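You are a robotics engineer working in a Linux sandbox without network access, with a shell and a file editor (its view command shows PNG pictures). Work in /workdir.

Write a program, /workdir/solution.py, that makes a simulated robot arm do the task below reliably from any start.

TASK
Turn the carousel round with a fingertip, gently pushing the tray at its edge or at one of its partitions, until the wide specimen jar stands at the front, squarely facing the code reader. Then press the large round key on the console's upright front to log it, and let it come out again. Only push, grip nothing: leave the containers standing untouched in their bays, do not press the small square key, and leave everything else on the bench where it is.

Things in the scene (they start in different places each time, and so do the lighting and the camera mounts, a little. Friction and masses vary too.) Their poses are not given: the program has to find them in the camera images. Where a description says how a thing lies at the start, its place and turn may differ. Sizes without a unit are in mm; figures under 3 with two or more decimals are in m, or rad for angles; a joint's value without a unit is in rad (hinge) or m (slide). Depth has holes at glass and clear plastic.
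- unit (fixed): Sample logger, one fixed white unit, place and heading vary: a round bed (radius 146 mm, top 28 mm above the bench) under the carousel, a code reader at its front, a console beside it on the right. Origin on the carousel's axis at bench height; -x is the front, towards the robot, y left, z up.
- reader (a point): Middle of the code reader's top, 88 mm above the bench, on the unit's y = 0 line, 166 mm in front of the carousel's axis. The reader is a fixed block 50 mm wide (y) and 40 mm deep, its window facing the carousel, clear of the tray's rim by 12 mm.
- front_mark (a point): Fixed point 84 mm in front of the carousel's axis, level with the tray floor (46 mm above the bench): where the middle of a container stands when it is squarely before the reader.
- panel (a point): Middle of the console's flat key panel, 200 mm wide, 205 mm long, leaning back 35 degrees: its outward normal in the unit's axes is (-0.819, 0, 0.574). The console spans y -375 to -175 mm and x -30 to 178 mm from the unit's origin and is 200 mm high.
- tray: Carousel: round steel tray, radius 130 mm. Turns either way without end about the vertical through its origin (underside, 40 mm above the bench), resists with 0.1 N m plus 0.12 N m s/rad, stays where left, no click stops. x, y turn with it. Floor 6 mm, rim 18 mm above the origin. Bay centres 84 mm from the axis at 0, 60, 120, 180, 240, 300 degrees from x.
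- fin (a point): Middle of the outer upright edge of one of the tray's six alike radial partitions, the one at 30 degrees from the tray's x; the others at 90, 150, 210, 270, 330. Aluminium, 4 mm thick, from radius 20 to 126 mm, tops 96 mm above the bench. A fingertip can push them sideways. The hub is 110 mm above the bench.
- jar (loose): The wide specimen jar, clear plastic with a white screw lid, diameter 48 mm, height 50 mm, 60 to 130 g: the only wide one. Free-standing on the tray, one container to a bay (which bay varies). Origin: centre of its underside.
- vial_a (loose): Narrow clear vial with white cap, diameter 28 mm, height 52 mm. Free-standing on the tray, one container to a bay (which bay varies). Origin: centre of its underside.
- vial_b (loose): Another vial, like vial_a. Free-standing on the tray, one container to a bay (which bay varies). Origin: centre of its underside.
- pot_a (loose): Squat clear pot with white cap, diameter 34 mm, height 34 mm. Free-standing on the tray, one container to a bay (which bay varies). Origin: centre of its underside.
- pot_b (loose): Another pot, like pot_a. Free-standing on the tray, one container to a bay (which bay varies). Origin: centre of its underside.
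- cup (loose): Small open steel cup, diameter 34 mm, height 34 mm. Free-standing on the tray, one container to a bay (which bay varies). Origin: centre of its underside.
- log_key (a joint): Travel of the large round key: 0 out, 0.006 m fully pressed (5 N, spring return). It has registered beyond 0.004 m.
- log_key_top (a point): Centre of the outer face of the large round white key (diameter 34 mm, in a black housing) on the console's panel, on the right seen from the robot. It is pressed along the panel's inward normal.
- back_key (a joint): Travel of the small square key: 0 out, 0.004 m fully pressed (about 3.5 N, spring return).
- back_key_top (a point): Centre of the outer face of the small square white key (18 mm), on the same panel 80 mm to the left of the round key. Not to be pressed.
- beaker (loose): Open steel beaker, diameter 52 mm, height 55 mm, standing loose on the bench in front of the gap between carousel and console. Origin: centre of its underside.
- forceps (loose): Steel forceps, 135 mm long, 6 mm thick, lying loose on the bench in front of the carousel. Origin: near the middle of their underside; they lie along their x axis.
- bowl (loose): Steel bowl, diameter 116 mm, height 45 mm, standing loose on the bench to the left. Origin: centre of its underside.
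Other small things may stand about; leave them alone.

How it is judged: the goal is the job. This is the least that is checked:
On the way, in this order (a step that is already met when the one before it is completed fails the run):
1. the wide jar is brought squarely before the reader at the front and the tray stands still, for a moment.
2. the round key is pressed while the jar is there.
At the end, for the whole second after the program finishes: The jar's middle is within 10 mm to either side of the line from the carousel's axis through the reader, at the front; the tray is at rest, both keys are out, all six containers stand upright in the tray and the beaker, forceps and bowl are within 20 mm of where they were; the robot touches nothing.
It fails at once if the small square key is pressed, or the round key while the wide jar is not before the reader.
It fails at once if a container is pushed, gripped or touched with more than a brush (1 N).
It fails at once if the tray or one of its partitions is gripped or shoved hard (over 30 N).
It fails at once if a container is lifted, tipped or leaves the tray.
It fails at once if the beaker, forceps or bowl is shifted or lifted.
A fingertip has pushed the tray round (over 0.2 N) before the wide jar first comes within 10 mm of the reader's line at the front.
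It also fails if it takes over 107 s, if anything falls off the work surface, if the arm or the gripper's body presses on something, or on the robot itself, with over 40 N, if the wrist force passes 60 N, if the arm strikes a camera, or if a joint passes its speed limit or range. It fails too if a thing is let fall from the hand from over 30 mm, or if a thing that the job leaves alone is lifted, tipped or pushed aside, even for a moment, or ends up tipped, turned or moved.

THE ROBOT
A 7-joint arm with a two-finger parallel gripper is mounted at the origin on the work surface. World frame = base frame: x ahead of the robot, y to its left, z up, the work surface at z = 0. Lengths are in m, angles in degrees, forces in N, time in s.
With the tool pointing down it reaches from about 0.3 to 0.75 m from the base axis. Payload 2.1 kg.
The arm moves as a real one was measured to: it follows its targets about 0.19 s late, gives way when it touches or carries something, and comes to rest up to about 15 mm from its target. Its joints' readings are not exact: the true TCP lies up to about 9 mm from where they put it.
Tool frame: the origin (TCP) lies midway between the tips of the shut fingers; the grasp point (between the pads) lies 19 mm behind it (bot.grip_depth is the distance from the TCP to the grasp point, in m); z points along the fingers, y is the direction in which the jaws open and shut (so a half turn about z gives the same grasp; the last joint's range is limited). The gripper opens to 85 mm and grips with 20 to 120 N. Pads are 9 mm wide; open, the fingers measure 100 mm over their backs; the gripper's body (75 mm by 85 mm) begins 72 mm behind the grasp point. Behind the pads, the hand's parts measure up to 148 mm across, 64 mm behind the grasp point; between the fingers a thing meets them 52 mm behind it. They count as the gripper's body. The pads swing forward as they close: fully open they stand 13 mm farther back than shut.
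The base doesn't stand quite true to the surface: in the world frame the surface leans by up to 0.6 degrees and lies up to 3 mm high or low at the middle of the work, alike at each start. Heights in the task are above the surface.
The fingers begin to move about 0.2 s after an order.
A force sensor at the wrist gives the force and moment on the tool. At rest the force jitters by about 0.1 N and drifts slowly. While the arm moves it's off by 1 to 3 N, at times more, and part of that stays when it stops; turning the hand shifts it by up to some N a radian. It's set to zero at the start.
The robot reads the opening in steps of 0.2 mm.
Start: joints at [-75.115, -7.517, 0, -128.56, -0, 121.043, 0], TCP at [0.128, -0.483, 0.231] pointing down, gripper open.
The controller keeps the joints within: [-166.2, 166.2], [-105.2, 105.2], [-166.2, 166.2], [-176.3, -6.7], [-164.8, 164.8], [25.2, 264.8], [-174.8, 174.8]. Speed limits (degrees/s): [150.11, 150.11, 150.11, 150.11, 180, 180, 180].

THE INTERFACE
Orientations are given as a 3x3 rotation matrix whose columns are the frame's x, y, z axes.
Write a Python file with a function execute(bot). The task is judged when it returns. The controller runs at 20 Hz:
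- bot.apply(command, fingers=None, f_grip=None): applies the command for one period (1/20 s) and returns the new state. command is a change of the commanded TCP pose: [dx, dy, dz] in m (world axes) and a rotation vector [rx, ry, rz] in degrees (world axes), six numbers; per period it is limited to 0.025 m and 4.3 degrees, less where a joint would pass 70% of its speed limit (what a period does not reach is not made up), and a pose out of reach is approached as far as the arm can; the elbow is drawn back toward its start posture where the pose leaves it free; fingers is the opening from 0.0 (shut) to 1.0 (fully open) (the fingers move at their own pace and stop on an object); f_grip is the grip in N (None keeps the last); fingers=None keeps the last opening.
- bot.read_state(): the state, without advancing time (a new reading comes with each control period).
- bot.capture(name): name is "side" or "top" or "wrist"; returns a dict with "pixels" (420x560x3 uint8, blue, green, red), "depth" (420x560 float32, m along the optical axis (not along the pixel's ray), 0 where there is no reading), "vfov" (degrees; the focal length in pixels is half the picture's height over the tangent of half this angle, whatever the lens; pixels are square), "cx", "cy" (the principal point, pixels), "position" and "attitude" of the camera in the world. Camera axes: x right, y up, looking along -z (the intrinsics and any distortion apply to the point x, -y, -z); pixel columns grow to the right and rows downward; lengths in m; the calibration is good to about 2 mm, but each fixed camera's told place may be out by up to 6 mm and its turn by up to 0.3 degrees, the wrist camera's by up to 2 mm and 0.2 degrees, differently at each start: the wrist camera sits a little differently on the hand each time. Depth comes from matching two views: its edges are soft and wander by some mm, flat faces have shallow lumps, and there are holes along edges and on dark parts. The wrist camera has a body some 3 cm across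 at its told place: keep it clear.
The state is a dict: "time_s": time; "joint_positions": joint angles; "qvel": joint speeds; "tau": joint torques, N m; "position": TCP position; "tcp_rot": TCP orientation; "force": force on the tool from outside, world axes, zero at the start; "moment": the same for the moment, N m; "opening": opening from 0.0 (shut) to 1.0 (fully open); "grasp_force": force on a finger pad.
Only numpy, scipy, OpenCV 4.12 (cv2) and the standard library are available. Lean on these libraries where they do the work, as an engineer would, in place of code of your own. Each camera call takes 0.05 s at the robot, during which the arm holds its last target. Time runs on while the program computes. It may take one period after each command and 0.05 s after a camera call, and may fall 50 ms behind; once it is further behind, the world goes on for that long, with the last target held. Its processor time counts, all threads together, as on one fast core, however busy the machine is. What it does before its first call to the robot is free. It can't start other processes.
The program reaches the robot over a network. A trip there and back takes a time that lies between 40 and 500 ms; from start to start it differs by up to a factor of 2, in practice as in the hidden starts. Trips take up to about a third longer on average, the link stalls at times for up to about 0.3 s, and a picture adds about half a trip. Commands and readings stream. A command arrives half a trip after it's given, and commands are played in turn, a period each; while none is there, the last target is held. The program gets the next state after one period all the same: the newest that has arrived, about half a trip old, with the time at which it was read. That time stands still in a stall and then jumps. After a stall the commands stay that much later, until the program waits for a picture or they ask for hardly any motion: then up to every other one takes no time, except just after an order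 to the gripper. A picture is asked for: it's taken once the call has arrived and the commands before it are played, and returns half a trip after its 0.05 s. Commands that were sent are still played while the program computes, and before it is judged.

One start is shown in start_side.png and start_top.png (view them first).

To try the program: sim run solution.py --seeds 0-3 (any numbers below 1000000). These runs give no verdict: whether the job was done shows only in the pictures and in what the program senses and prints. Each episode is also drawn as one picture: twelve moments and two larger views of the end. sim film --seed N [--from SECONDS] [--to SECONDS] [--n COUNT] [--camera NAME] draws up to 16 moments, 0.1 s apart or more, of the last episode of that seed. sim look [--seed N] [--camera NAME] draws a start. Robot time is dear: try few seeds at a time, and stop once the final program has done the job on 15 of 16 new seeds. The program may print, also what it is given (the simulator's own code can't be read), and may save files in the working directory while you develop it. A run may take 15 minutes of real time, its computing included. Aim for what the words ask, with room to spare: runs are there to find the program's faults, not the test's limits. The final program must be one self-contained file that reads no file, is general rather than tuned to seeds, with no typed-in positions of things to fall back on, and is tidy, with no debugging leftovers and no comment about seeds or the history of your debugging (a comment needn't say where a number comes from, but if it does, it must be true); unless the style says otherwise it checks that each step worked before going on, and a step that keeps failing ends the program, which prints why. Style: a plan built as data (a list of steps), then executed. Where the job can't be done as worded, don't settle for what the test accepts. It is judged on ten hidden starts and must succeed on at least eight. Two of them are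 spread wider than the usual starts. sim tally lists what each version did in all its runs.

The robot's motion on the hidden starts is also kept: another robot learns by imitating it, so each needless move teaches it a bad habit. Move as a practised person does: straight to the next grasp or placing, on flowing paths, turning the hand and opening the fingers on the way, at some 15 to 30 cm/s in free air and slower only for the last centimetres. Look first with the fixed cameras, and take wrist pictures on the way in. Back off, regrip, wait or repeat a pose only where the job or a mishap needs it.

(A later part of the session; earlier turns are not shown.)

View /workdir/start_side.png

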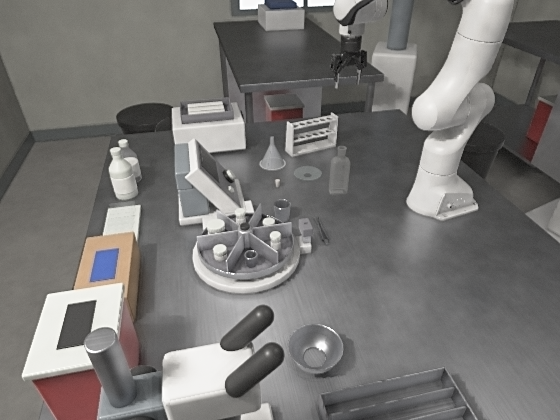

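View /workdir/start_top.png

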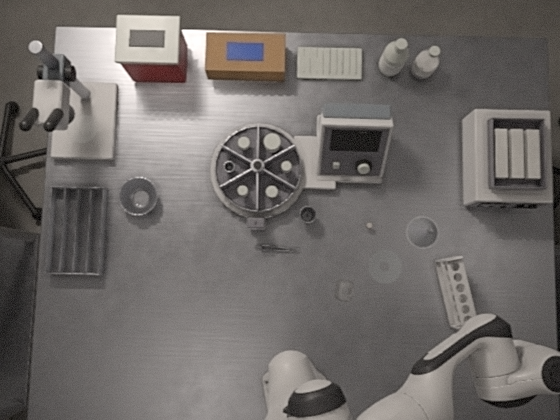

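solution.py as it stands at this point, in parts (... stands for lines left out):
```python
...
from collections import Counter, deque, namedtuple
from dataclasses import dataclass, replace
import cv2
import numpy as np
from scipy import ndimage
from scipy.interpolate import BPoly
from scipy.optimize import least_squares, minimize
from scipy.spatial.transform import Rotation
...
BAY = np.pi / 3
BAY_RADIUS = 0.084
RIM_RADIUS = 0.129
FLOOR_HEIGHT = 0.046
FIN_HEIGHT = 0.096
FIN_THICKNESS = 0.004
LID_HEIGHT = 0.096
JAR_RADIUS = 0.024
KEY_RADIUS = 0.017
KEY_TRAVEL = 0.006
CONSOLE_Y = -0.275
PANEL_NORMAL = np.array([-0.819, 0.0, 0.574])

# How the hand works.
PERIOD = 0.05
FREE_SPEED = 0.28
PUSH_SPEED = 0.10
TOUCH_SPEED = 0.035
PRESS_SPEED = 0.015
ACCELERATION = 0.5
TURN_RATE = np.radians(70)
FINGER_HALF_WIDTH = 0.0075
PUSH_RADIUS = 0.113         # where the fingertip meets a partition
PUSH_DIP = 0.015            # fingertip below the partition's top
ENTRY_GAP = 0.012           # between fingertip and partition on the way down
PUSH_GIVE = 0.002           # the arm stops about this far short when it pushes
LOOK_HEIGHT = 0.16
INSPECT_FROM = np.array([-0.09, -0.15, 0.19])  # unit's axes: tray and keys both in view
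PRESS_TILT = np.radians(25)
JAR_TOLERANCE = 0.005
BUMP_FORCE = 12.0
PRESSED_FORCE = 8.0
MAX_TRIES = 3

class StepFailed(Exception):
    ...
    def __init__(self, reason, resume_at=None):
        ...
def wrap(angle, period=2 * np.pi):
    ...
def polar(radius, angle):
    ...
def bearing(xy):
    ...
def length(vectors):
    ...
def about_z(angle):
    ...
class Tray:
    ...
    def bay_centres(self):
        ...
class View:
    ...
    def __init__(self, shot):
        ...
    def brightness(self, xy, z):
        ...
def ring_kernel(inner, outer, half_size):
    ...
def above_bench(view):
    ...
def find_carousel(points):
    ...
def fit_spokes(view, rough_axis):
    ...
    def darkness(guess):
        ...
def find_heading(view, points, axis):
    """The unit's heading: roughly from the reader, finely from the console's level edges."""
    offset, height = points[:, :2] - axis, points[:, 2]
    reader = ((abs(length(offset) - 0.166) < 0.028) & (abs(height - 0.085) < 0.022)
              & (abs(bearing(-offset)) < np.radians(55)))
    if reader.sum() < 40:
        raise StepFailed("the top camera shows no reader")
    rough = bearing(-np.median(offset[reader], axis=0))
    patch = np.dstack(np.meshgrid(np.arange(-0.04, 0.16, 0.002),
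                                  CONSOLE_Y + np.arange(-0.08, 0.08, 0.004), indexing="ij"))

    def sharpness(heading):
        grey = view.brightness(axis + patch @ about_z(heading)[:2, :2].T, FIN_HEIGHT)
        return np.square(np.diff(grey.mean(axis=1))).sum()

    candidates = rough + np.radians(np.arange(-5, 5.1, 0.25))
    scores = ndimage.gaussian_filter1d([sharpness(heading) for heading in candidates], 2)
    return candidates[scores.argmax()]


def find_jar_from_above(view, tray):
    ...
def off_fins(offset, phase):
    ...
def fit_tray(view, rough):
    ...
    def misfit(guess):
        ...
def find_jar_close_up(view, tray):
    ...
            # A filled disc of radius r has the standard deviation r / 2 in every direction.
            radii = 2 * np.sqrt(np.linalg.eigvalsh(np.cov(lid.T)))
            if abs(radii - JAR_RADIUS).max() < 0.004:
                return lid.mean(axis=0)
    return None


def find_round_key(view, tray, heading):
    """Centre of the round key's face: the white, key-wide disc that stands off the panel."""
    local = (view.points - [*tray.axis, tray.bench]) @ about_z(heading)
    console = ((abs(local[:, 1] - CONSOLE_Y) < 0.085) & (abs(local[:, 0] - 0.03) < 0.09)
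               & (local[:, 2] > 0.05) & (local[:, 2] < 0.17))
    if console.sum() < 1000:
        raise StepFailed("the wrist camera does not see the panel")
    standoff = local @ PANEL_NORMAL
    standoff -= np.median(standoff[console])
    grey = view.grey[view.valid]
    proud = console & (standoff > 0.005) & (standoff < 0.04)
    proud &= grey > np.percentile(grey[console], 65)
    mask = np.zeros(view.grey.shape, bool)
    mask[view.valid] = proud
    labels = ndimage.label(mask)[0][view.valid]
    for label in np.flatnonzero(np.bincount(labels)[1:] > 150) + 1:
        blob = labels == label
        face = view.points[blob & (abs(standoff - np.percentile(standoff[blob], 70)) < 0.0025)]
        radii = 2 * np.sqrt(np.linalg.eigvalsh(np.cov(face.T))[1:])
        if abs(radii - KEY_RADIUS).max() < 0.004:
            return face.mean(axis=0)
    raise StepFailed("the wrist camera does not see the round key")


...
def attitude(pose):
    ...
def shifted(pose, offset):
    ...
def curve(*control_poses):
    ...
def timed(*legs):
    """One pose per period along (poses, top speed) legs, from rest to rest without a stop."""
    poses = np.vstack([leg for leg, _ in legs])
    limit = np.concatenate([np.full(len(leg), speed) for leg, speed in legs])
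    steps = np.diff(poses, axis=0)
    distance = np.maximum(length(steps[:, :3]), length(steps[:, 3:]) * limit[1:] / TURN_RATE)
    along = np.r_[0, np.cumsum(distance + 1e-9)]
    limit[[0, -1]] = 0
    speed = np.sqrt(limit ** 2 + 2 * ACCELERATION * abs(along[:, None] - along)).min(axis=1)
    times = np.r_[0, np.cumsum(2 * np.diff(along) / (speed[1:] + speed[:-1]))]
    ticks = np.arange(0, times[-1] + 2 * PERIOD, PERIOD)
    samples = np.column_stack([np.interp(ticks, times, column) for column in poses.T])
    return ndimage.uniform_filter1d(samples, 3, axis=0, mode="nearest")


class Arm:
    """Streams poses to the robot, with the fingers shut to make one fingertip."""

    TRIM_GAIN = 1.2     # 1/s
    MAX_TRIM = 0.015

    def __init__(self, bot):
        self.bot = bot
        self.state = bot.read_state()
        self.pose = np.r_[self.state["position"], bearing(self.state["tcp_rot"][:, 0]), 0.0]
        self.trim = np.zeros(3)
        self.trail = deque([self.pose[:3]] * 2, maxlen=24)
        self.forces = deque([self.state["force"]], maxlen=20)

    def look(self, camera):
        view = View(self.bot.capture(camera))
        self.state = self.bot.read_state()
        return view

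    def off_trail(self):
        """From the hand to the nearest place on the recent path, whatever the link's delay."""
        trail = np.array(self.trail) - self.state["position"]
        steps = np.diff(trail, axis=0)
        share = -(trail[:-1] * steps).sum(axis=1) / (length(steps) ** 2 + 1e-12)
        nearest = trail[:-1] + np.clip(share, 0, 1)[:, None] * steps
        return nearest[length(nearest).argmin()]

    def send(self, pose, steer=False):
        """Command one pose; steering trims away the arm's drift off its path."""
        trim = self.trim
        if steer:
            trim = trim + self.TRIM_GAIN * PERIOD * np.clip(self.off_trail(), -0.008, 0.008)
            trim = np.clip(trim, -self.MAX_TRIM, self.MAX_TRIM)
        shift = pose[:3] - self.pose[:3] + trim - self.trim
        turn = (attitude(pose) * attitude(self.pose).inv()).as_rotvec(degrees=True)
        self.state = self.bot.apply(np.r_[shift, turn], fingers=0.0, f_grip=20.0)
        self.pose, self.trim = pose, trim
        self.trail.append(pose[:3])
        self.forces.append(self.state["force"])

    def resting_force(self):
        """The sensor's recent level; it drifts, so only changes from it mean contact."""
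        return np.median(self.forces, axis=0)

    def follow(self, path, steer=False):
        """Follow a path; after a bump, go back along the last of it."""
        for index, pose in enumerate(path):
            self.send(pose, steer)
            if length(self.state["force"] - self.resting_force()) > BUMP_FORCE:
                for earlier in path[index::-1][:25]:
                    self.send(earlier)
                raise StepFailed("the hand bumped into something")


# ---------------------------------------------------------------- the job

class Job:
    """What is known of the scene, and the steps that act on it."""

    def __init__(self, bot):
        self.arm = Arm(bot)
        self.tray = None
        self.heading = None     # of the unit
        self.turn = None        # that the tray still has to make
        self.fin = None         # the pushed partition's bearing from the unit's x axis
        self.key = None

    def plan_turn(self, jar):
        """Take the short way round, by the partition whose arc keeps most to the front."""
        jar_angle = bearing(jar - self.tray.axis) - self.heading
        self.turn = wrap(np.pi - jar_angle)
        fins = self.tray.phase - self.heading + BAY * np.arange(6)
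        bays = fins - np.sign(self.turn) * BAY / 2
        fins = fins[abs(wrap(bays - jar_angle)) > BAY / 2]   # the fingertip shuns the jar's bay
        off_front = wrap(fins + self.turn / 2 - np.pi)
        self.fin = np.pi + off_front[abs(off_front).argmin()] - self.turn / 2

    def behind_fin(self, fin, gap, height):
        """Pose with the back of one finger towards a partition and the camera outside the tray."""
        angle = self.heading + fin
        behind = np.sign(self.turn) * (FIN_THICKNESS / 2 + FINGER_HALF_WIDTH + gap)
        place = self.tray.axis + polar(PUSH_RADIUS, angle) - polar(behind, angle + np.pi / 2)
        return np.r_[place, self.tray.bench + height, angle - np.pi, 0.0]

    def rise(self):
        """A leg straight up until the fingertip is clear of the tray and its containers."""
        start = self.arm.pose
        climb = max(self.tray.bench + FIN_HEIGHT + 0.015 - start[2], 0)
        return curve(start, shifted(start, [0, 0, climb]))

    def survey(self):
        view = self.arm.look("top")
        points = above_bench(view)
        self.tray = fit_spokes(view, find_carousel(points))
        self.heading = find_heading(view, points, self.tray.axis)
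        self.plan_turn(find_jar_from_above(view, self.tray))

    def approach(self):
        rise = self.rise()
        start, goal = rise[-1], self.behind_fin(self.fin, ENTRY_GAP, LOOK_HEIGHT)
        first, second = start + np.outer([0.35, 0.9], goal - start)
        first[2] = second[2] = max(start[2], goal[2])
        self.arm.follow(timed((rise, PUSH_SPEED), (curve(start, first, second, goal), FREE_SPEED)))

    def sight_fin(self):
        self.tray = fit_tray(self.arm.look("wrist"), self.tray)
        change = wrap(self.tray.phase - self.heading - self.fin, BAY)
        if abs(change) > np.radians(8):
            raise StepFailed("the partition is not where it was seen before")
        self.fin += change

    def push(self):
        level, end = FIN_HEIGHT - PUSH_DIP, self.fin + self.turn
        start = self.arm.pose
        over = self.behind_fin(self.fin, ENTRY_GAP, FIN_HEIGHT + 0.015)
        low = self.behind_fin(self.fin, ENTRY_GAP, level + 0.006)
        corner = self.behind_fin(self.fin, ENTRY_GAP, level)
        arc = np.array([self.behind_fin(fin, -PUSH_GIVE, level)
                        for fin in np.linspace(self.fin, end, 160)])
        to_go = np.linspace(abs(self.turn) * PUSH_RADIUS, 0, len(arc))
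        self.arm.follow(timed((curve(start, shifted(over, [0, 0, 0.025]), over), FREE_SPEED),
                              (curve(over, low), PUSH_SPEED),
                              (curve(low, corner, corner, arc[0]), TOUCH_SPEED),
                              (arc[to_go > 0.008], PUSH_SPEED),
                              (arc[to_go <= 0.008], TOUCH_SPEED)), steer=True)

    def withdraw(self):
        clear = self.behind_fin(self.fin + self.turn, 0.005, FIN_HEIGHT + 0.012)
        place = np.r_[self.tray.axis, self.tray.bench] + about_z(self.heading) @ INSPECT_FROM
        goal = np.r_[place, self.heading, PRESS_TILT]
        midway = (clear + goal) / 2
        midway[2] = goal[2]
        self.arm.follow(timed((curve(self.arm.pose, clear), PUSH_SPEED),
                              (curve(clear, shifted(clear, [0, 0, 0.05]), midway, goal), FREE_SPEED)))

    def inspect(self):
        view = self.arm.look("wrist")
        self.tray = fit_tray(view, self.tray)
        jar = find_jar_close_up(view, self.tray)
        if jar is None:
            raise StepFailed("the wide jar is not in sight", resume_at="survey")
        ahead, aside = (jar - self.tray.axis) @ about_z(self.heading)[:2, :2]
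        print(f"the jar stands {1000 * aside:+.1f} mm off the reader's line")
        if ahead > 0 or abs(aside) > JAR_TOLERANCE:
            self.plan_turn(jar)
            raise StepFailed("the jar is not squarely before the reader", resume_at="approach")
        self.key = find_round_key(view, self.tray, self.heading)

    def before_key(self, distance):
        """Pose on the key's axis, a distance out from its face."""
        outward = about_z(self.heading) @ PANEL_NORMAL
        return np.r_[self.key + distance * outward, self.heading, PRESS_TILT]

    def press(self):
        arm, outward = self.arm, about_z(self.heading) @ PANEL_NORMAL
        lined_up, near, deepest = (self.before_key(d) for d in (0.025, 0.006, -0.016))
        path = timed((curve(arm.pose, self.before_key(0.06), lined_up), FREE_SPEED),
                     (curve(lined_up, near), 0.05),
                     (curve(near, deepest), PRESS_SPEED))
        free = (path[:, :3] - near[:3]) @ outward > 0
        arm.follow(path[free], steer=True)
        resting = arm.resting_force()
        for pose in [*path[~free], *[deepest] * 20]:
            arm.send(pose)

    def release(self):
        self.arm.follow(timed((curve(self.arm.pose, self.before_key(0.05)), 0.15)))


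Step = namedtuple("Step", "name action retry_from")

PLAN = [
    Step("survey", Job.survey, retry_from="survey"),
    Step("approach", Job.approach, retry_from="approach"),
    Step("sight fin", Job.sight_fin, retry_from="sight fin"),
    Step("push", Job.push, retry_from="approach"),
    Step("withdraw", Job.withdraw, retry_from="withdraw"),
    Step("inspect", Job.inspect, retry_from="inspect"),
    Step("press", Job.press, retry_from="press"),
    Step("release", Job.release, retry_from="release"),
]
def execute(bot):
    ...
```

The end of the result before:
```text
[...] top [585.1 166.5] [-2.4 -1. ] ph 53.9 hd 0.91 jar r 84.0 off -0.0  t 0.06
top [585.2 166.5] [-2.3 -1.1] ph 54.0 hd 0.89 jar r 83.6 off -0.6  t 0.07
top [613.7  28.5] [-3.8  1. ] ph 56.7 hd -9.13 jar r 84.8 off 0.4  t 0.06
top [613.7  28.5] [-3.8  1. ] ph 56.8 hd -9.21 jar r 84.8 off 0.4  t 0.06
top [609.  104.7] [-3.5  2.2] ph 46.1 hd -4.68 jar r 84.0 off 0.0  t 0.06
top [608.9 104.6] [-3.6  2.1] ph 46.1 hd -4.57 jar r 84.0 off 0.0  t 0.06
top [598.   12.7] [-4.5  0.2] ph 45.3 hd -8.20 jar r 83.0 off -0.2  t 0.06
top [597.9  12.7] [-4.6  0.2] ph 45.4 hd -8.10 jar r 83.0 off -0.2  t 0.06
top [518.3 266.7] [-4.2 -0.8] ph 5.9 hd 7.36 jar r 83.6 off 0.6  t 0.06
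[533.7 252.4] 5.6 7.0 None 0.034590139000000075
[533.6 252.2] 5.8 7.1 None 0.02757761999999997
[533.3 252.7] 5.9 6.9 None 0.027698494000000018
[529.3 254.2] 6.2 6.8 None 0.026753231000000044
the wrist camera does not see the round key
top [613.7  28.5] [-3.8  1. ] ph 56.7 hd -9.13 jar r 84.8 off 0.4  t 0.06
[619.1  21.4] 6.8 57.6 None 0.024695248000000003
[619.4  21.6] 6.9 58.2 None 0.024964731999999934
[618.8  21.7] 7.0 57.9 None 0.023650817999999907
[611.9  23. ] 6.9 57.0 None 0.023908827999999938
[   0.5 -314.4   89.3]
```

```bash
cd /workdir; python3 - <<'E'
s=open('solution.py').read()
s=s.replace('''def find_round_key(''','''def heading_close_up(view, tray, rough):
    """The unit's heading from the middle of the reader's top in the wrist camera's depth."""
    local = (view.points - [*tray.axis, tray.bench]) @ about_z(rough)
    top = local[(abs(local[:, 0] + READER_DISTANCE) < 0.028) & (abs(local[:, 1]) < 0.04)
                & (abs(local[:, 2] - READER_HEIGHT) < 0.003), 1]
    if len(top) < 200 or abs(np.ptp(np.percentile(top, [2, 98])) - READER_WIDTH) > 0.008:
        raise StepFailed("the wrist camera does not see the whole reader")
    return rough - np.percentile(top, [2, 98]).mean() / READER_DISTANCE


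def find_round_key(''')
s=s.replace('''KEY_RADIUS =''','''READER_DISTANCE = 0.166
READER_HEIGHT = 0.088
READER_WIDTH = 0.050
KEY_RADIUS =''')
s=s.replace('''(abs(length(offset) - 0.166) < 0.028) & (abs(height - 0.085) < 0.022)
''','''(abs(length(offset) - READER_DISTANCE) < 0.028) & (abs(height - READER_HEIGHT) < 0.024)
''')
s=s.replace("[-0.09, -0.15, 0.19]","[-0.09, -0.125, 0.19]")
s=s.replace('''        clear = self.behind_fin(self.fin + self.turn, 0.005, FIN_HEIGHT + 0.012)
''','''        start = self.arm.pose
        away = polar(0.006 * np.sign(self.turn), start[3] + np.pi / 2)
        clear = shifted(self.rise()[-1], [*away, 0])
''').replace("curve(self.arm.pose, clear)","curve(start, clear)")
s=s.replace('''        jar = find_jar_close_up(view, self.tray)
''','''        self.heading = heading_close_up(view, self.tray, self.heading)
        jar = find_jar_close_up(view, self.tray)
''')
s=s.replace('Job.push, retry_from="approach"','Job.push, retry_from="withdraw"')
open('solution.py','w').write(s)
E
cat > harness.txt <<'E'

_execute=execute
def execute(bot):
    import pickle,time
    log=[];caps=[];marks=[];J=[]
    class B:
        def read_state(s): return bot.read_state()
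        def apply(s,c,**k):
            st=bot.apply(c,**k);log.append((J[0].arm.pose.copy(),J[0].arm.trim.copy(),np.array(c),st));return st
        def capture(s,n):
            c=bot.capture(n);caps.append((n,c,bot.read_state(),len(log)));return c
    def w(st):
        def f(job):
            J[:]=[job];marks.append((st.name,len(log),bot.read_state()['time_s'],job.tray,job.heading,job.turn,job.fin,job.key));st.action(job)
        return st._replace(action=f)
    old=PLAN[:];PLAN[:]=[w(s) for s in old]
    try: _execute(B())
    finally:
        PLAN[:]=old
        j=J[0];T=bot.read_state()['time_s']
        B().capture('top');B().capture('wrist')
        name='data/r_%d.pkl'%(time.time()*1000)
        pickle.dump(dict(log=log,caps=caps,marks=[m[:3]+(m[3] and vars(m[3]),)+m[4:] for m in marks]),open(name,'wb'))
        v0=View(caps[0][1]);p=above_bench(v0);t0=fit_spokes(v0,find_carousel(p));h=find_heading(v0,p,t0.axis)
        v=View(caps[-2][1]);t=fit_spokes(v,t0.axis);jar=find_jar_from_above(v,t)
        print(name,'T %.1f'%T,'axis',t0.axis.round(3),'hd %.1f turn %.0f fin %.0f'%tuple(np.degrees([h,marks[1][5],marks[1][6]])),'TOP CHECK',(1e3*(jar-t0.axis)@about_z(h)[:2,:2]).round(1))
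E
cat > show.py <<'E'
import sys,pickle,numpy as np
from solution import *
np.set_printoptions(precision=1,suppress=True,linewidth=200)
d=pickle.load(open(sys.argv[1],'rb'));M=d['marks'];L=d['log']
print([(m[0],m[1],round(m[2],1)) for m in M])
for a,b in zip(M,M[1:]+[('',len(L))]):
    if a[0]=='push':
        T=a[3]
        for i in range(a[1],b[1]+20,3):
            p,tr,c,s=L[i];f=lambda q:np.array([1e3*length(q[:2]-T['axis']),np.degrees(bearing(q[:2]-T['axis'])-a[4])%360,1e3*(q[2]-T['bench'])])
            print(i,'%.2f'%s['time_s'],f(p),f(s['position']),tr*1e3,s['force']@s['tcp_rot'])
    if a[0]=='press':
        R=Rotation.from_euler('ZY',[a[4],np.radians(35)]).as_matrix()
        for i in range(a[1]+20,len(L),2):
            p,tr,c,s=L[i];print(i,'%.2f'%s['time_s'],1e3*(p[:3]-a[7])@R,1e3*(s['position']-a[7])@R,tr*1e3@R,s['force']@R)
E
cat solution.py harness.txt > dev.py; sim run dev.py --seeds 0-1; for f in data/r_*; do python3 show.py $f; done
```

```text
seed 0: ran (20.72 s, 0.24 s of it while the program computed)
  peaks (forces smoothed over 0.04 s; joint_speed as a share of its limit): {'wrist_N': 2.84, 'joint_speed': 0.48}
  printed:
    the jar stands -6.0 mm off the reader's line
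    inspect: the jar is not squarely before the reader
    inspect: the wrist camera does not see the whole reader
    inspect: the wrist camera does not see the whole reader
    giving up: inspect failed 3 times
    data/r_1799222047611.pkl T 18.0 axis [0.614 0.029] hd -9.1 turn -156 fin 246 TOP CHECK [-84.   -2.9]
seed 1: ran (21.08 s, 0.28 s of it while the program computed)
  peaks (forces smoothed over 0.04 s; joint_speed as a share of its limit): {'wrist_N': 20.99, 'joint_speed': 0.69}
  printed:
    inspect: the wrist camera does not see the whole reader
    the jar stands -4.3 mm off the reader's line
    release: the hand bumped into something
    release: the hand bumped into something
    the jar is logged
    data/r_1799222048669.pkl T 18.8 axis [0.518 0.267] hd 7.3 turn -149 fin 239 TOP CHECK [-83.7  -4. ]
seed 0 drawn, picture: /workdir/pics/film_10_0.png
seed 1 drawn, picture: /workdir/pics/film_10_1.png
2 run
[('survey', 0, 0.0), ('approach', 0, 0.5), ('sight fin', 57, 3.3), ('push', 57, 4.0), ('withdraw', 152, 8.7), ('inspect', 198, 11.0), ('approach', 198, 11.7), ('sight fin', 224, 13.0), ('push', 224, 13.6), ('withdraw', 258, 15.2), ('inspect', 289, 16.8), ('inspect', 289, 17.4)]
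57 4.04 [109.9 256.2 153.4] [109.4 252.2 151.1] [0. 0. 0.] [-13.   -0.2  -0.3]
60 4.17 [110.6 256.4 150.6] [109.4 252.6 151.8] [ 1.3 -0.7  0.4] [-13.2  -0.3  -0.2]
63 4.33 [113.1 257.2 137.8] [109.2 252.7 151.9] [ 2.3 -1.3  0.7] [-13.1  -0.4  -0.1]
66 4.49 [114.9 257.7 117.2] [109.3 252.7 151.9] [ 3.3 -2.   1. ] [-12.9  -0.5   0.3]
69 4.63 [115.  257.8 101.1] [110.3 253.  151.4] [ 4.4 -2.6  1.3] [-12.7  -0.3  -0.3]
72 4.79 [115.  257.8  88.8] [112.3 254.4 145.3] [ 5.4 -3.   1.5] [-13.4  -0.4  -0.6]
75 4.94 [114.9 257.4  83.1] [114.4 256.6 129.5] [ 6.2 -3.3  1.6] [-12.6   0.5  -1.2]
78 5.07 [114.2 255.3  81.2] [115.2 257.8 112.9] [ 6.5 -3.4  1.6] [-13.7   0.4   1.4]
81 5.24 [113.6 252.6  81. ] [114.8 258.6  93.7] [ 6.5 -3.3  1.6] [-13.7   0.5   0.1]
84 5.38 [113.2 249.5  81. ] [114.3 258.9  85.4] [ 6.2 -3.3  1.6] [-13.   -0.4   0.3]
87 5.54 [113.2 243.1  81. ] [113.5 258.6  82.1] [ 5.8 -3.2  1.7] [-13.2  -0.1  -0.2]
90 5.67 [113.2 235.5  81. ] [112.2 257.7  80.1] [ 5.3 -3.3  1.9] [-12.9   0.   -0.6]
93 5.83 [113.2 227.9  81. ] [111.6 255.9  77.2] [ 4.8 -3.6  2.3] [-13.2   0.3   0.2]
96 5.98 [113.2 220.3  81. ] [112.5 252.2  75.3] [ 4.5 -4.   3. ] [-12.5   0.9  -0.6]
99 6.14 [113.2 212.7  81. ] [112.1 246.6  75.2] [ 4.4 -4.1  4. ] [-13.7   2.3   0.9]
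102 6.28 [113.2 205.1  81. ] [111.6 239.5  75.2] [ 4.3 -4.3  5.1] [-14.4   2.9   1.2]
105 6.44 [113.2 197.5  81. ] [111.  230.8  75.3] [ 4.1 -4.5  6.1] [-12.7   3.9   2.7]
108 6.58 [113.2 190.   81. ] [110.2 223.4  75.8] [ 3.8 -4.8  7.1] [-12.6   4.8   2.1]
111 6.73 [113.2 182.4  81. ] [109.3 214.7  77.1] [ 3.4 -5.1  8.1] [-10.8   5.6   1.5]
114 6.88 [113.2 174.8  81. ] [108.6 206.6  78.6] [ 2.8 -5.4  8.8] [-8.6  5.7  0.3]
117 7.03 [113.2 167.2  81. ] [108.1 198.7  79.9] [ 2.  -5.6  9.2] [-7.5  6.9  1.4]
120 7.18 [113.2 159.6  81. ] [107.6 191.   81. ] [ 1.1 -5.8  9.4] [-7.9  5.3  1. ]
123 7.33 [113.2 152.   81. ] [108.  183.8  81.8] [ 0.1 -5.8  9.4] [-4.  5.  1.]
126 7.48 [113.2 144.4  81. ] [109.4 176.3  83.3] [-0.8 -5.7  9.2] [-4.4  4.9  1.5]
129 7.63 [113.2 136.8  81. ] [110.8 169.3  85.9] [-1.5 -5.6  8.8] [-3.9  5.7  1.9]
132 7.79 [113.2 129.2  81. ] [111.6 161.9  88.1] [-1.9 -5.4  7.9] [-3.3  4.5  1.2]
135 7.92 [113.2 121.7  81. ] [111.5 155.6  88.3] [-2.1 -5.3  6.6] [-4.   3.8 -0.8]
138 8.08 [113.2 114.1  81. ] [111.5 148.1  88.4] [-2.4 -5.1  5.3] [-2.8  3.7 -0. ]
141 8.24 [113.2 106.5  81. ] [111.5 140.3  88.5] [-2.6 -4.9  4. ] [-2.3  3.3 -0.8]
144 8.39 [113.2 100.   81. ] [111.4 132.7  88.6] [-2.8 -4.7  2.7] [-1.7  3.1 -2.1]
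147 8.52 [113.2  96.8  81. ] [111.1 126.2  88.5] [-3.  -4.5  1.3] [-3.   2.6 -1. ]
150 8.68 [113.2  94.9  81. ] [109.7 117.6  87.7] [-3.1 -4.1 -0.1] [-0.4  1.2 -0.4]
153 8.83 [113.3  94.7  81.2] [108.1 110.   86.5] [-3.3 -3.7 -0.9] [-0.8  0.2 -0.4]
156 8.98 [113.3  95.2  86.9] [106.7 104.2  84.5] [-3.3 -3.7 -0.9] [ 0.5 -0.8 -2.1]
159 9.14 [113.6  96.6 100.6] [105.6 100.5  82. ] [-3.3 -3.7 -0.9] [ 0.3 -1.9 -1.6]
162 9.28 [113.   97.8 116.2] [105.3  99.   80.3] [-3.3 -3.7 -0.9] [ 0.5 -1.9 -1.1]
165 9.43 [102.8 100.6 136.1] [105.4  98.8  80.8] [-3.3 -3.7 -0.9] [ 0.7 -2.1  0.6]
168 9.59 [ 82.8 108.2 152.8] [105.8  98.7  84.9] [-3.3 -3.7 -0.9] [ 0.9 -2.7  1. ]
171 9.73 [ 62.3 123.4 164.7] [106.6  98.5  95.9] [-3.3 -3.7 -0.9] [ 0.7 -2.7  1. ]
224 13.62 [117.  222.9 160.3] [123.6 223.2 154.5] [-3.3 -3.7 -0.9] [-10.6   2.4   0.6]
227 13.77 [116.8 223.  157.4] [124.1 223.9 155.5] [-2.4 -3.   0.1] [-10.9   2.7  -0.5]
230 13.91 [115.9 223.5 144.3] [124.2 224.2 156. ] [-1.5 -1.9  0.3] [-10.8   2.7  -0.2]
233 14.07 [115.2 223.9 122.3] [124.  224.1 156. ] [-0.6 -0.8  0.3] [-10.7   2.4  -0. ]
236 14.20 [115.  224.  104.9] [123.6 223.9 155.8] [0.2 0.3 0.4] [-10.7   2.5  -0.2]
239 14.36 [115.  224.   91.2] [123.9 223.  150.8] [1.  1.3 0.5] [-11.2   2.7  -0.5]
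242 14.50 [115.  223.9  84.3] [121.7 223.1 137.4] [2.1 2.  0.5] [-10.1   2.2  -1.1]
245 14.66 [114.4 222.1  81.3] [119.3 223.4 115.5] [3.1 2.5 0.6] [-11.6   2.6   0.4]
248 14.81 [113.7 219.5  81. ] [118.  223.4  97.4] [3.9 2.8 0.6] [-10.1   2.2  -0.1]
251 14.96 [113.3 216.9  81. ] [116.7 223.5  86.5] [4.4 2.9 0.6] [-11.1   2.7   0.1]
254 15.10 [113.2 214.2  81. ] [115.2 222.9  82.3] [4.8 3.  0.6] [-10.7   2.3  -0.1]
257 15.25 [113.2 213.   81. ] [112.4 221.3  81.6] [4.9 3.  0.5] [-10.6   2.5  -0. ]
260 15.41 [113.3 213.1  82. ] [109.8 219.   80.7] [4.8 3.  0.5] [-11.    3.1  -0.6]
263 15.57 [113.4 214.   91. ] [108.6 217.   79.4] [4.8 3.  0.5] [-10.9   3.6  -0.3]
266 15.70 [113.7 215.5 105.5] [108.1 216.1  78.7] [4.8 3.  0.5] [-11.    3.6  -0.7]
269 15.86 [114.2 216.4 123. ] [107.8 215.6  78.5] [4.8 3.  0.5] [-11.2   3.6   0.6]
272 16.00 [118.  218.9 149.3] [106.8 215.9  80.8] [4.8 3.  0.5] [-10.5   2.7   0.2]
275 16.16 [127.  224.1 172.5] [105.  216.7  90.9] [4.8 3.  0.5] [-10.4   2.9   0.4]
[('survey', 0, 0.0), ('approach', 0, 0.3), ('sight fin', 67, 3.7), ('push', 67, 4.1), ('withdraw', 160, 8.8), ('inspect', 206, 11.1), ('inspect', 206, 11.4), ('press', 206, 11.8), ('release', 291, 16.1), ('release', 315, 17.3), ('release', 329, 18.0)]
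67 4.17 [107.5 241.  153.8] [110.6 237.4 151.1] [0. 0. 0.] [ 6.8 -5.8  0.1]
70 4.33 [108.2 242.1 151.7] [110.3 237.9 151.9] [ 1.3 -0.1  0.6] [ 6.7 -6.  -0. ]
73 4.47 [111.1 246.2 141.7] [110.1 238.  152.1] [ 2.4 -0.2  1.1] [ 6.8 -6.2  0. ]
76 4.62 [114.5 250.  121.6] [110.9 238.8 152.2] [ 3.4 -0.4  1.6] [ 7.  -5.8 -0.3]
79 4.78 [115.  250.5 104.5] [113.  241.8 148.5] [ 4.2 -0.3  2.1] [ 6.7 -6.1 -1.1]
82 4.92 [115.  250.5  90.9] [117.  246.2 135. ] [4.9 0.2 2.3] [ 6.7 -6.2  0.1]
85 5.08 [115.  250.4  84.2] [119.2 248.6 115. ] [5.7 0.9 2.4] [ 6.7 -6.4  0.2]
88 5.22 [114.4 248.6  81.3] [118.  249.2  98.5] [6.5 1.5 2.4] [ 7.3 -6.   0.6]
91 5.37 [113.7 246.   81. ] [116.1 249.2  87.4] [7.1 1.9 2.4] [ 6.6 -5.9  0.5]
94 5.52 [113.3 243.2  81. ] [114.2 248.9  83.1] [7.6 1.9 2.4] [ 6.7 -5.8 -0.2]
97 5.67 [113.2 237.5  81. ] [111.7 248.2  82.6] [7.7 1.8 2.1] [ 6.6 -5.8 -0.1]
100 5.83 [113.2 230.   81. ] [109.3 247.2  82.1] [7.5 1.4 1.8] [ 6.8 -5.8 -0.3]
103 5.97 [113.2 222.4  81. ] [107.8 244.4  79.1] [7.2 0.6 1.7] [ 5.9 -6.4  0.3]
106 6.12 [113.2 214.8  81. ] [106.8 239.4  77.6] [ 6.8 -0.3  2. ] [ 5.7 -4.2 -0.4]
109 6.28 [113.2 207.2  81. ] [106.8 232.6  77.6] [ 6.4 -1.3  2.6] [ 4.9 -4.3 -0.9]
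112 6.42 [113.2 199.6  81. ] [106.5 224.4  77.5] [ 5.8 -2.3  3.2] [ 6.2 -4.3 -0. ]
115 6.57 [113.2 192.   81. ] [106.3 216.5  77.5] [ 5.  -3.3  3.9] [ 4.5 -5.6  1. ]
118 6.72 [113.2 184.4  81. ] [106.  207.9  77.6] [ 4.1 -4.1  4.5] [ 3.6 -3.9  0.9]
121 6.88 [113.2 176.9  81. ] [106.1 200.3  78.1] [ 3.1 -4.9  5.1] [ 4.9 -4.3  1.5]
124 7.03 [113.2 169.3  81. ] [106.5 192.9  78.8] [ 2.  -5.5  5.6] [ 3.8 -4.5  0.8]
127 7.17 [113.2 161.7  81. ] [108.2 186.1  79.7] [ 0.9 -5.9  6. ] [ 3.1 -5.5  0.8]
130 7.33 [113.2 154.1  81. ] [110.5 178.7  81.5] [ 0.  -6.1  6.2] [ 2.1 -2.9  1. ]
133 7.47 [113.2 146.5  81. ] [112.4 171.7  84.2] [-0.5 -6.1  6.1] [ 2.1 -3.4 -0.3]
136 7.62 [113.2 138.9  81. ] [113.  164.9  85.6] [-0.6 -6.1  5.6] [ 0.6 -2.3  2.1]
139 7.78 [113.2 131.3  81. ] [112.8 157.4  85.7] [-0.7 -6.1  4.8] [ 0.7 -1.5 -0.4]
142 7.92 [113.2 123.7  81. ] [112.6 150.1  85.8] [-0.7 -6.1  3.9] [-0.1 -0.8 -0.7]
145 8.07 [113.2 116.1  81. ] [112.2 142.6  85.8] [-0.8 -6.1  3.1] [-2.5 -0.5 -0.8]
148 8.22 [113.2 108.6  81. ] [111.8 135.   85.9] [-1.  -6.   2.2] [-2.4 -0.1 -0.5]
151 8.37 [113.2 101.3  81. ] [111.2 127.6  86. ] [-1.2 -5.8  1.3] [-2.6  0.8 -1.7]
154 8.53 [113.2  97.2  81. ] [109.2 119.4  85.4] [-1.4 -5.6  0.4] [-2.2  1.6 -0.6]
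157 8.68 [113.2  95.   81. ] [107.3 111.5  84.7] [-1.8 -5.  -0.4] [-1.7  1.8 -0.3]
160 8.82 [113.2  94.4  81. ] [105.8 104.8  83.6] [-2.4 -4.1 -1.1] [ 0.1  1.  -1.3]
163 8.97 [113.3  94.7  83.9] [104.8 100.6  82. ] [-2.4 -4.1 -1.1] [ 0.2  1.8 -1. ]
166 9.12 [113.5  95.9  95.7] [104.6  98.7  80.4] [-2.4 -4.1 -1.1] [-0.   1.4 -1.2]
169 9.28 [113.6  97.2 110.6] [104.6  98.3  80.3] [-2.4 -4.1 -1.1] [0.2 1.  0.4]
172 9.43 [107.8  98.9 129.3] [105.3  98.3  82.8] [-2.4 -4.1 -1.1] [-0.   1.2  1.3]
175 9.57 [ 90.  104.7 147.8] [106.6  98.1  91.9] [-2.4 -4.1 -1.1] [-0.8  0.4  0. ]
178 9.72 [ 68.6 116.9 161.2] [106.5  98.4 108.6] [-2.4 -4.1 -1.1] [ 0.  -0.2 -0.1]
226 12.89 [-53.6  23.6   4.1] [-102.8   99.9   15.9] [ 0.1 -2.7  0.9] [-0.3  6.   2.2]
228 12.99 [-42.6  10.1   1.8] [-94.   74.4   9.6] [ 1.1 -2.3  1. ] [-0.5  4.4  2.5]
230 13.08 [-32.7   2.5   0.4] [-84.5  53.1   4.3] [ 2.1 -1.8  1.3] [-1.   6.9  1.2]
232 13.19 [-25.4   0.1   0. ] [-72.   32.3  -2. ] [ 3.2 -1.2  1.7] [-1.1  5.5  2. ]
234 13.29 [-20.2  -0.    0. ] [-60.8  19.1  -7.7] [ 4.  -0.6  2.4] [0.3 5.5 1.5]
236 13.39 [-15.2  -0.    0. ] [-51.1  11.1  -9.7] [ 4.6 -0.   3.4] [-0.1  5.5  0.2]
238 13.49 [-10.2  -0.    0. ] [-42.6   6.9  -6.5] [5.  0.4 4.6] [-1.6  5.1  0.5]
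240 13.59 [-6.4 -0.   0. ] [-34.4   6.   -1.8] [5.3 0.6 5.7] [-1.1  5.   1. ]
242 13.69 [-4.6  0.   0. ] [-26.8   7.6   1.8] [5.3 0.6 5.7] [-0.   5.6  1.5]
244 13.79 [-3.1 -0.   0. ] [-20.2   8.5   3.3] [5.3 0.6 5.7] [-0.3  6.   1.8]
246 13.89 [-1.6  0.   0. ] [-15.    7.9   3.3] [5.3 0.6 5.7] [-0.2  5.5  1.5]
248 13.99 [-0.1  0.   0. ] [-11.6   6.4   2.6] [5.3 0.6 5.7] [-0.2  6.1  1.9]
250 14.09 [ 1.4  0.  -0. ] [-9.4  5.2  1.8] [5.3 0.6 5.7] [-0.7  6.1  1.8]
252 14.19 [ 2.9  0.  -0. ] [-7.8  4.9  1.4] [5.3 0.6 5.7] [-0.8  5.7  2.4]
254 14.28 [ 4.4  0.  -0. ] [-6.5  5.   1.4] [5.3 0.6 5.7] [-0.9  6.1  1.8]
256 14.38 [ 5.9  0.  -0. ] [-5.2  5.4  1.5] [5.3 0.6 5.7] [-1.7  6.   1.7]
258 14.49 [ 7.4  0.  -0. ] [-4.   5.4  1.5] [5.3 0.6 5.7] [-2.7  6.1  1.6]
260 14.59 [ 8.9  0.  -0. ] [-3.1  5.4  1.4] [5.3 0.6 5.7] [-3.1  5.7  1.6]
262 14.68 [10.4  0.  -0. ] [-2.3  5.4  1.4] [5.3 0.6 5.7] [-3.7  5.4  1.9]
264 14.79 [11.9  0.  -0. ] [-1.2  5.4  1.4] [5.3 0.6 5.7] [-4.1  4.9  2.2]
266 14.89 [13.4  0.  -0. ] [-0.3  5.4  1.4] [5.3 0.6 5.7] [-4.6  4.9  2.1]
268 14.99 [14.9  0.  -0. ] [0.7 5.5 1.3] [5.3 0.6 5.7] [-5.5  5.   2.3]
270 15.07 [15.9  0.  -0. ] [1.4 5.4 1.3] [5.3 0.6 5.7] [-11.2   5.5   3.5]
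272 15.19 [16.  0. -0.] [1.7 5.3 1.3] [5.3 0.6 5.7] [-17.5   6.3   3.7]
274 15.29 [16.  0. -0.] [1.8 5.3 1.2] [5.3 0.6 5.7] [-18.8   6.4   4.2]
276 15.39 [16.  0. -0.] [1.8 5.3 1.3] [5.3 0.6 5.7] [-20.1   6.5   4.1]
278 15.48 [16.  0. -0.] [1.9 5.3 1.3] [5.3 0.6 5.7] [-21.4   6.8   3.6]
280 15.59 [16.  0. -0.] [1.9 5.3 1.3] [5.3 0.6 5.7] [-21.1   7.    3.3]
282 15.69 [16.  0. -0.] [1.9 5.2 1.2] [5.3 0.6 5.7] [-20.8   7.    3.4]
284 15.79 [16.  0. -0.] [1.9 5.2 1.2] [5.3 0.6 5.7] [-20.5   7.    3.5]
286 15.89 [16.  0. -0.] [1.8 5.2 1.2] [5.3 0.6 5.7] [-20.4   7.    3.2]
288 15.99 [16.  0. -0.] [1.8 5.2 1.2] [5.3 0.6 5.7] [-20.4   6.8   3.4]
290 16.09 [16.  0. -0.] [1.9 5.2 1.2] [5.3 0.6 5.7] [-20.4   6.8   3.1]
292 16.19 [15.8 -0.  -0. ] [1.9 5.3 1.2] [5.3 0.6 5.7] [-20.1   6.8   3.4]
294 16.29 [13.1 -0.  -0. ] [1.9 5.3 1.2] [5.3 0.6 5.7] [-20.1   7.    3.4]
296 16.39 [ 5.6 -0.  -0. ] [1.9 5.3 1.2] [5.3 0.6 5.7] [-20.    7.    3.2]
298 16.49 [-6.7 -0.   0. ] [1.8 5.3 1.2] [5.3 0.6 5.7] [-19.    7.    3.2]
300 16.59 [-21.5  -0.    0. ] [1.6 5.3 1.2] [5.3 0.6 5.7] [-13.8   6.9   2.6]
302 16.69 [-35.2  -0.    0. ] [1.2 5.2 1.2] [5.3 0.6 5.7] [-5.4  6.6  2.2]
304 16.79 [-40.6  -0.    0. ] [-0.9  5.2  1.2] [5.3 0.6 5.7] [-3.6  7.3  2.1]
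306 16.89 [-28.7  -0.    0. ] [-7.   5.1  1.3] [5.3 0.6 5.7] [0.4 6.3 1.9]
308 16.99 [-14.  -0.   0.] [-16.3   3.4   1.9] [5.3 0.6 5.7] [-1.2  6.4  1.8]
310 17.09 [-0. -0.  0.] [-25.6   1.5   3.3] [5.3 0.6 5.7] [-1.4  5.9  1.3]
312 17.19 [10. -0. -0.] [-28.8   1.6   5. ] [5.3 0.6 5.7] [-1.1  6.   2.1]
314 17.29 [14.9 -0.  -0. ] [-26.4   4.9   4.5] [5.3 0.6 5.7] [-1.1  5.5  1.4]
316 17.38 [15.5 -0.  -0. ] [-19.8   8.4   4. ] [5.3 0.6 5.7] [-0.8  5.9  0.3]
318 17.49 [12.8  0.  -0. ] [-9.  10.7  3.4] [5.3 0.6 5.7] [-0.1  5.8  1.7]
320 17.59 [ 5.3  0.  -0. ] [ 0.2 10.6  2.5] [5.3 0.6 5.7] [-4.   7.7  3.6]
322 17.68 [-6.9  0.   0. ] [ 3.5 10.2  2.6] [5.3 0.6 5.7] [-25.5  10.5   5.9]
324 17.79 [-0.3  0.   0. ] [ 2.6 10.4  2.7] [5.3 0.6 5.7] [-10.4   8.3   3. ]
326 17.89 [ 9.7  0.  -0. ] [ 2.2 10.3  2.7] [5.3 0.6 5.7] [-6.   8.9  3. ]
328 17.99 [14.7 -0.  -0. ] [ 0.2 10.2  2.8] [5.3 0.6 5.7] [-4.4  8.8  2. ]
330 18.09 [15.3 -0.  -0. ] [-0.7 10.5  2.7] [5.3 0.6 5.7] [-3.9  7.1  1.9]
332 18.19 [12.6 -0.  -0. ] [-0.2 10.7  2.7] [5.3 0.6 5.7] [-4.4  6.7  2.6]
334 18.29 [ 5.1 -0.  -0. ] [ 1.4 10.6  2.6] [5.3 0.6 5.7] [-5.   6.9  2.5]
336 18.39 [-7.2 -0.   0. ] [ 2.7 10.5  2.6] [5.3 0.6 5.7] [-11.9   7.7   3.9]
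338 18.48 [-22.  -0.   0.] [ 2.7 10.4  2.6] [5.3 0.6 5.7] [-11.9   8.2   3.6]
340 18.59 [-35.6  -0.    0. ] [ 2.1 10.3  2.7] [5.3 0.6 5.7] [-5.5  8.7  2.3]
342 18.69 [-44.9  -0.    0. ] [-0.3 10.1  2.7] [5.3 0.6 5.7] [-3.3  8.8  2.9]
344 18.79 [-49.2  -0.    0. ] [-6.6  9.2  2.6] [5.3 0.6 5.7] [-0.7  7.4  1.5]
```

```bash
cd /workdir; cat > fr.py <<'E'
import pickle,glob,numpy as np
from solution import *
np.set_printoptions(precision=2,suppress=True,linewidth=200)
DH=[(0,.333,0),(0,0,-1),(0,.316,1),(.0825,0,1),(-.0825,.384,-1),(0,0,1),(.088,0,1)]
def jac(q,tcp):
    R=np.eye(3);p=np.zeros(3);c=[]
    for (a,d,al),t in zip(DH,q):
        p=p+a*R[:,0];R=R@Rotation.from_euler('XZ',[al*np.pi/2,t]).as_matrix();p=p+d*R[:,2]
        c.append(np.r_[np.cross(R[:,2],tcp-p),R[:,2]])
    return np.array(c).T
runs=[]
for f in sorted(glob.glob('data/e_*')+glob.glob('data/r_*')):
    d=pickle.load(open(f,'rb'));L=d['log']
    if '/e_' in f: C=np.array([np.r_[l[0][:3],np.radians(l[0][3:])] for l in L])
    else: C=np.array([l[0]+np.r_[l[1],0,0] for l in L])
    S=[l[-1] for l in L];q=np.radians([s['joint_positions'] for s in S]);qd=np.array([s['qvel'] for s in S])
    P=np.array([s['position'] for s in S]);J=np.array([jac(a,b) for a,b in zip(q,P)])
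    ok=np.ones(len(L),bool)
    for c in d['caps']: ok[c[3]:c[3]+14]=False
    if '/r_' in f: ok[235:]=False
    V=np.einsum('nij,nj->ni',J,np.radians(qd))[:,:3];ok&=(length(V)>.015)&(length(V)<.16)
    runs.append((C,P,J,qd,ok,V))
for kx in (0,400,750):
  def build(r,D):
    C,P,J,qd,ok,V=r;n=np.arange(len(C));Cd=np.column_stack([np.interp(n-D,n,c) for c in C.T[:3]])
    K=np.diag([40,30,50,25,35,25,10.])+J.transpose(0,2,1)@np.diag([kx]*3+[15*(kx>0)]*3)@J
    A=(J@np.linalg.inv(K))[:,:3]*np.tanh(qd/1.)[:,None,:]
    return A[ok].reshape(-1,7),(Cd-P)[ok].ravel()
  f=np.zeros(7)
  for it in range(12):
    Ds=[min(np.arange(5,15,.2),key=lambda D:np.square(build(r,D)[0]@f-build(r,D)[1]).sum()) for r in runs]
    B=[build(r,D) for r,D in zip(runs,Ds)];A=np.vstack([b[0] for b in B]);y=np.concatenate([b[1] for b in B]);f=np.linalg.lstsq(A,y,rcond=None)[0]
    if it==0:y0=y
  print(kx,np.array(Ds),f,1e3*y0.reshape(-1,3).std(0),1e3*(A@f-y).reshape(-1,3).std(0))
E
OMP_NUM_THREADS=1 python3 fr.py; cat > v4.py <<'E'
import pickle,glob,numpy as np,cv2
from solution import *
ims=[]
for f in sorted(glob.glob('data/r_*')):
    d=pickle.load(open(f,'rb'))
    for m in d['marks']:
        if m[0]=='inspect':
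          for c in [c for c in d['caps'] if c[3]==m[1]][:2]:
            v=View(c[1]);T=fit_tray(v,Tray(**m[3]));local=(v.points-[*T.axis,T.bench])@about_z(m[4])
            t=local[(abs(local[:,0]+.166)<.028)&(abs(local[:,1])<.04)&(local[:,2]>.075)]
            print(T,np.percentile(t,[2,30,50,98],axis=0).round(4).T.tolist())
          ims.append(c[1]['pixels'])
cv2.imwrite('a.png',np.vstack([np.hstack(ims[:2]),np.hstack(ims[-2:])]))
E
python3 v4.py
```

View /workdir/a.png

View /workdir/pics/film_10_1.png

```text
0 [ 9.2 12.4 11.8  8.6] [-0.25  0.08 -0.26  0.06  0.23  0.01  0.  ] [4.25 2.75 2.63] [3.47 2.34 2.4 ]
400 [ 8.6 11.6 11.4  8.2] [-0.69  0.96 -0.97  0.71  1.09 -0.36  0.01] [4.25 2.75 2.63] [2.57 2.03 1.66]
750 [ 8.6 11.6 11.4  8.2] [-1.18  1.41 -1.67  1.1   1.7  -0.44  0.03] [4.25 2.75 2.63] [2.53 2.03 1.7 ]
Tray(axis=array([0.6118169 , 0.02428118]), bench=np.float64(0.00710574640555163), phase=np.float64(0.46041216240922356)) [[-0.1812, -0.1745, -0.1687, -0.1532], [-0.0303, -0.0189, -0.009, 0.0157], [0.0763, 0.0842, 0.0849, 0.0867]]
Tray(axis=array([0.61259759, 0.02263014]), bench=np.float64(0.007357143276340614), phase=np.float64(0.41748523977928914)) [[-0.1814, -0.1747, -0.1689, -0.1532], [-0.0228, -0.0114, -0.0013, 0.0237], [0.0763, 0.0839, 0.0846, 0.0865]]
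Tray(axis=array([0.61238678, 0.0229614 ]), bench=np.float64(0.007400168816675087), phase=np.float64(0.4176846193898467)) [[-0.1813, -0.1746, -0.169, -0.1534], [-0.0232, -0.0116, -0.0015, 0.0238], [0.0764, 0.0838, 0.0845, 0.0866]]
Tray(axis=array([0.61266766, 0.02254665]), bench=np.float64(0.00729834017877283), phase=np.float64(0.4161750571220878)) [[-0.1815, -0.1748, -0.169, -0.1532], [-0.0228, -0.0113, -0.0013, 0.0238], [0.0763, 0.0839, 0.0847, 0.0865]]
Tray(axis=array([0.6125097 , 0.02276878]), bench=np.float64(0.007340837842983103), phase=np.float64(0.4169555157673547)) [[-0.1815, -0.1748, -0.1691, -0.1534], [-0.023, -0.0114, -0.0013, 0.0241], [0.0763, 0.0838, 0.0846, 0.0866]]
Tray(axis=array([0.52731255, 0.25372869]), bench=np.float64(0.006984813716687396), phase=np.float64(0.7133007085315035)) [[-0.181, -0.1745, -0.1688, -0.1534], [-0.0293, -0.0174, -0.0072, 0.0177], [0.0764, 0.0839, 0.0846, 0.0865]]
Tray(axis=array([0.52728225, 0.2537759 ]), bench=np.float64(0.007106406134756646), phase=np.float64(0.7140487618892163)) [[-0.181, -0.1746, -0.1689, -0.1533], [-0.029, -0.0175, -0.0075, 0.0178], [0.0762, 0.0837, 0.0845, 0.0863]]
Tray(axis=array([0.52721071, 0.25393804]), bench=np.float64(0.006834443777154295), phase=np.float64(0.7157318378975773)) [[-0.181, -0.1744, -0.1688, -0.1534], [-0.0296, -0.0177, -0.0074, 0.0174], [0.0765, 0.084, 0.0848, 0.0866]]
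Tray(axis=array([0.52722196, 0.25380176]), bench=np.float64(0.006955959987259994), phase=np.float64(0.7141154948333635)) [[-0.1809, -0.1746, -0.1689, -0.1532], [-0.0291, -0.0176, -0.0076, 0.0177], [0.0762, 0.0839, 0.0846, 0.0865]]
```

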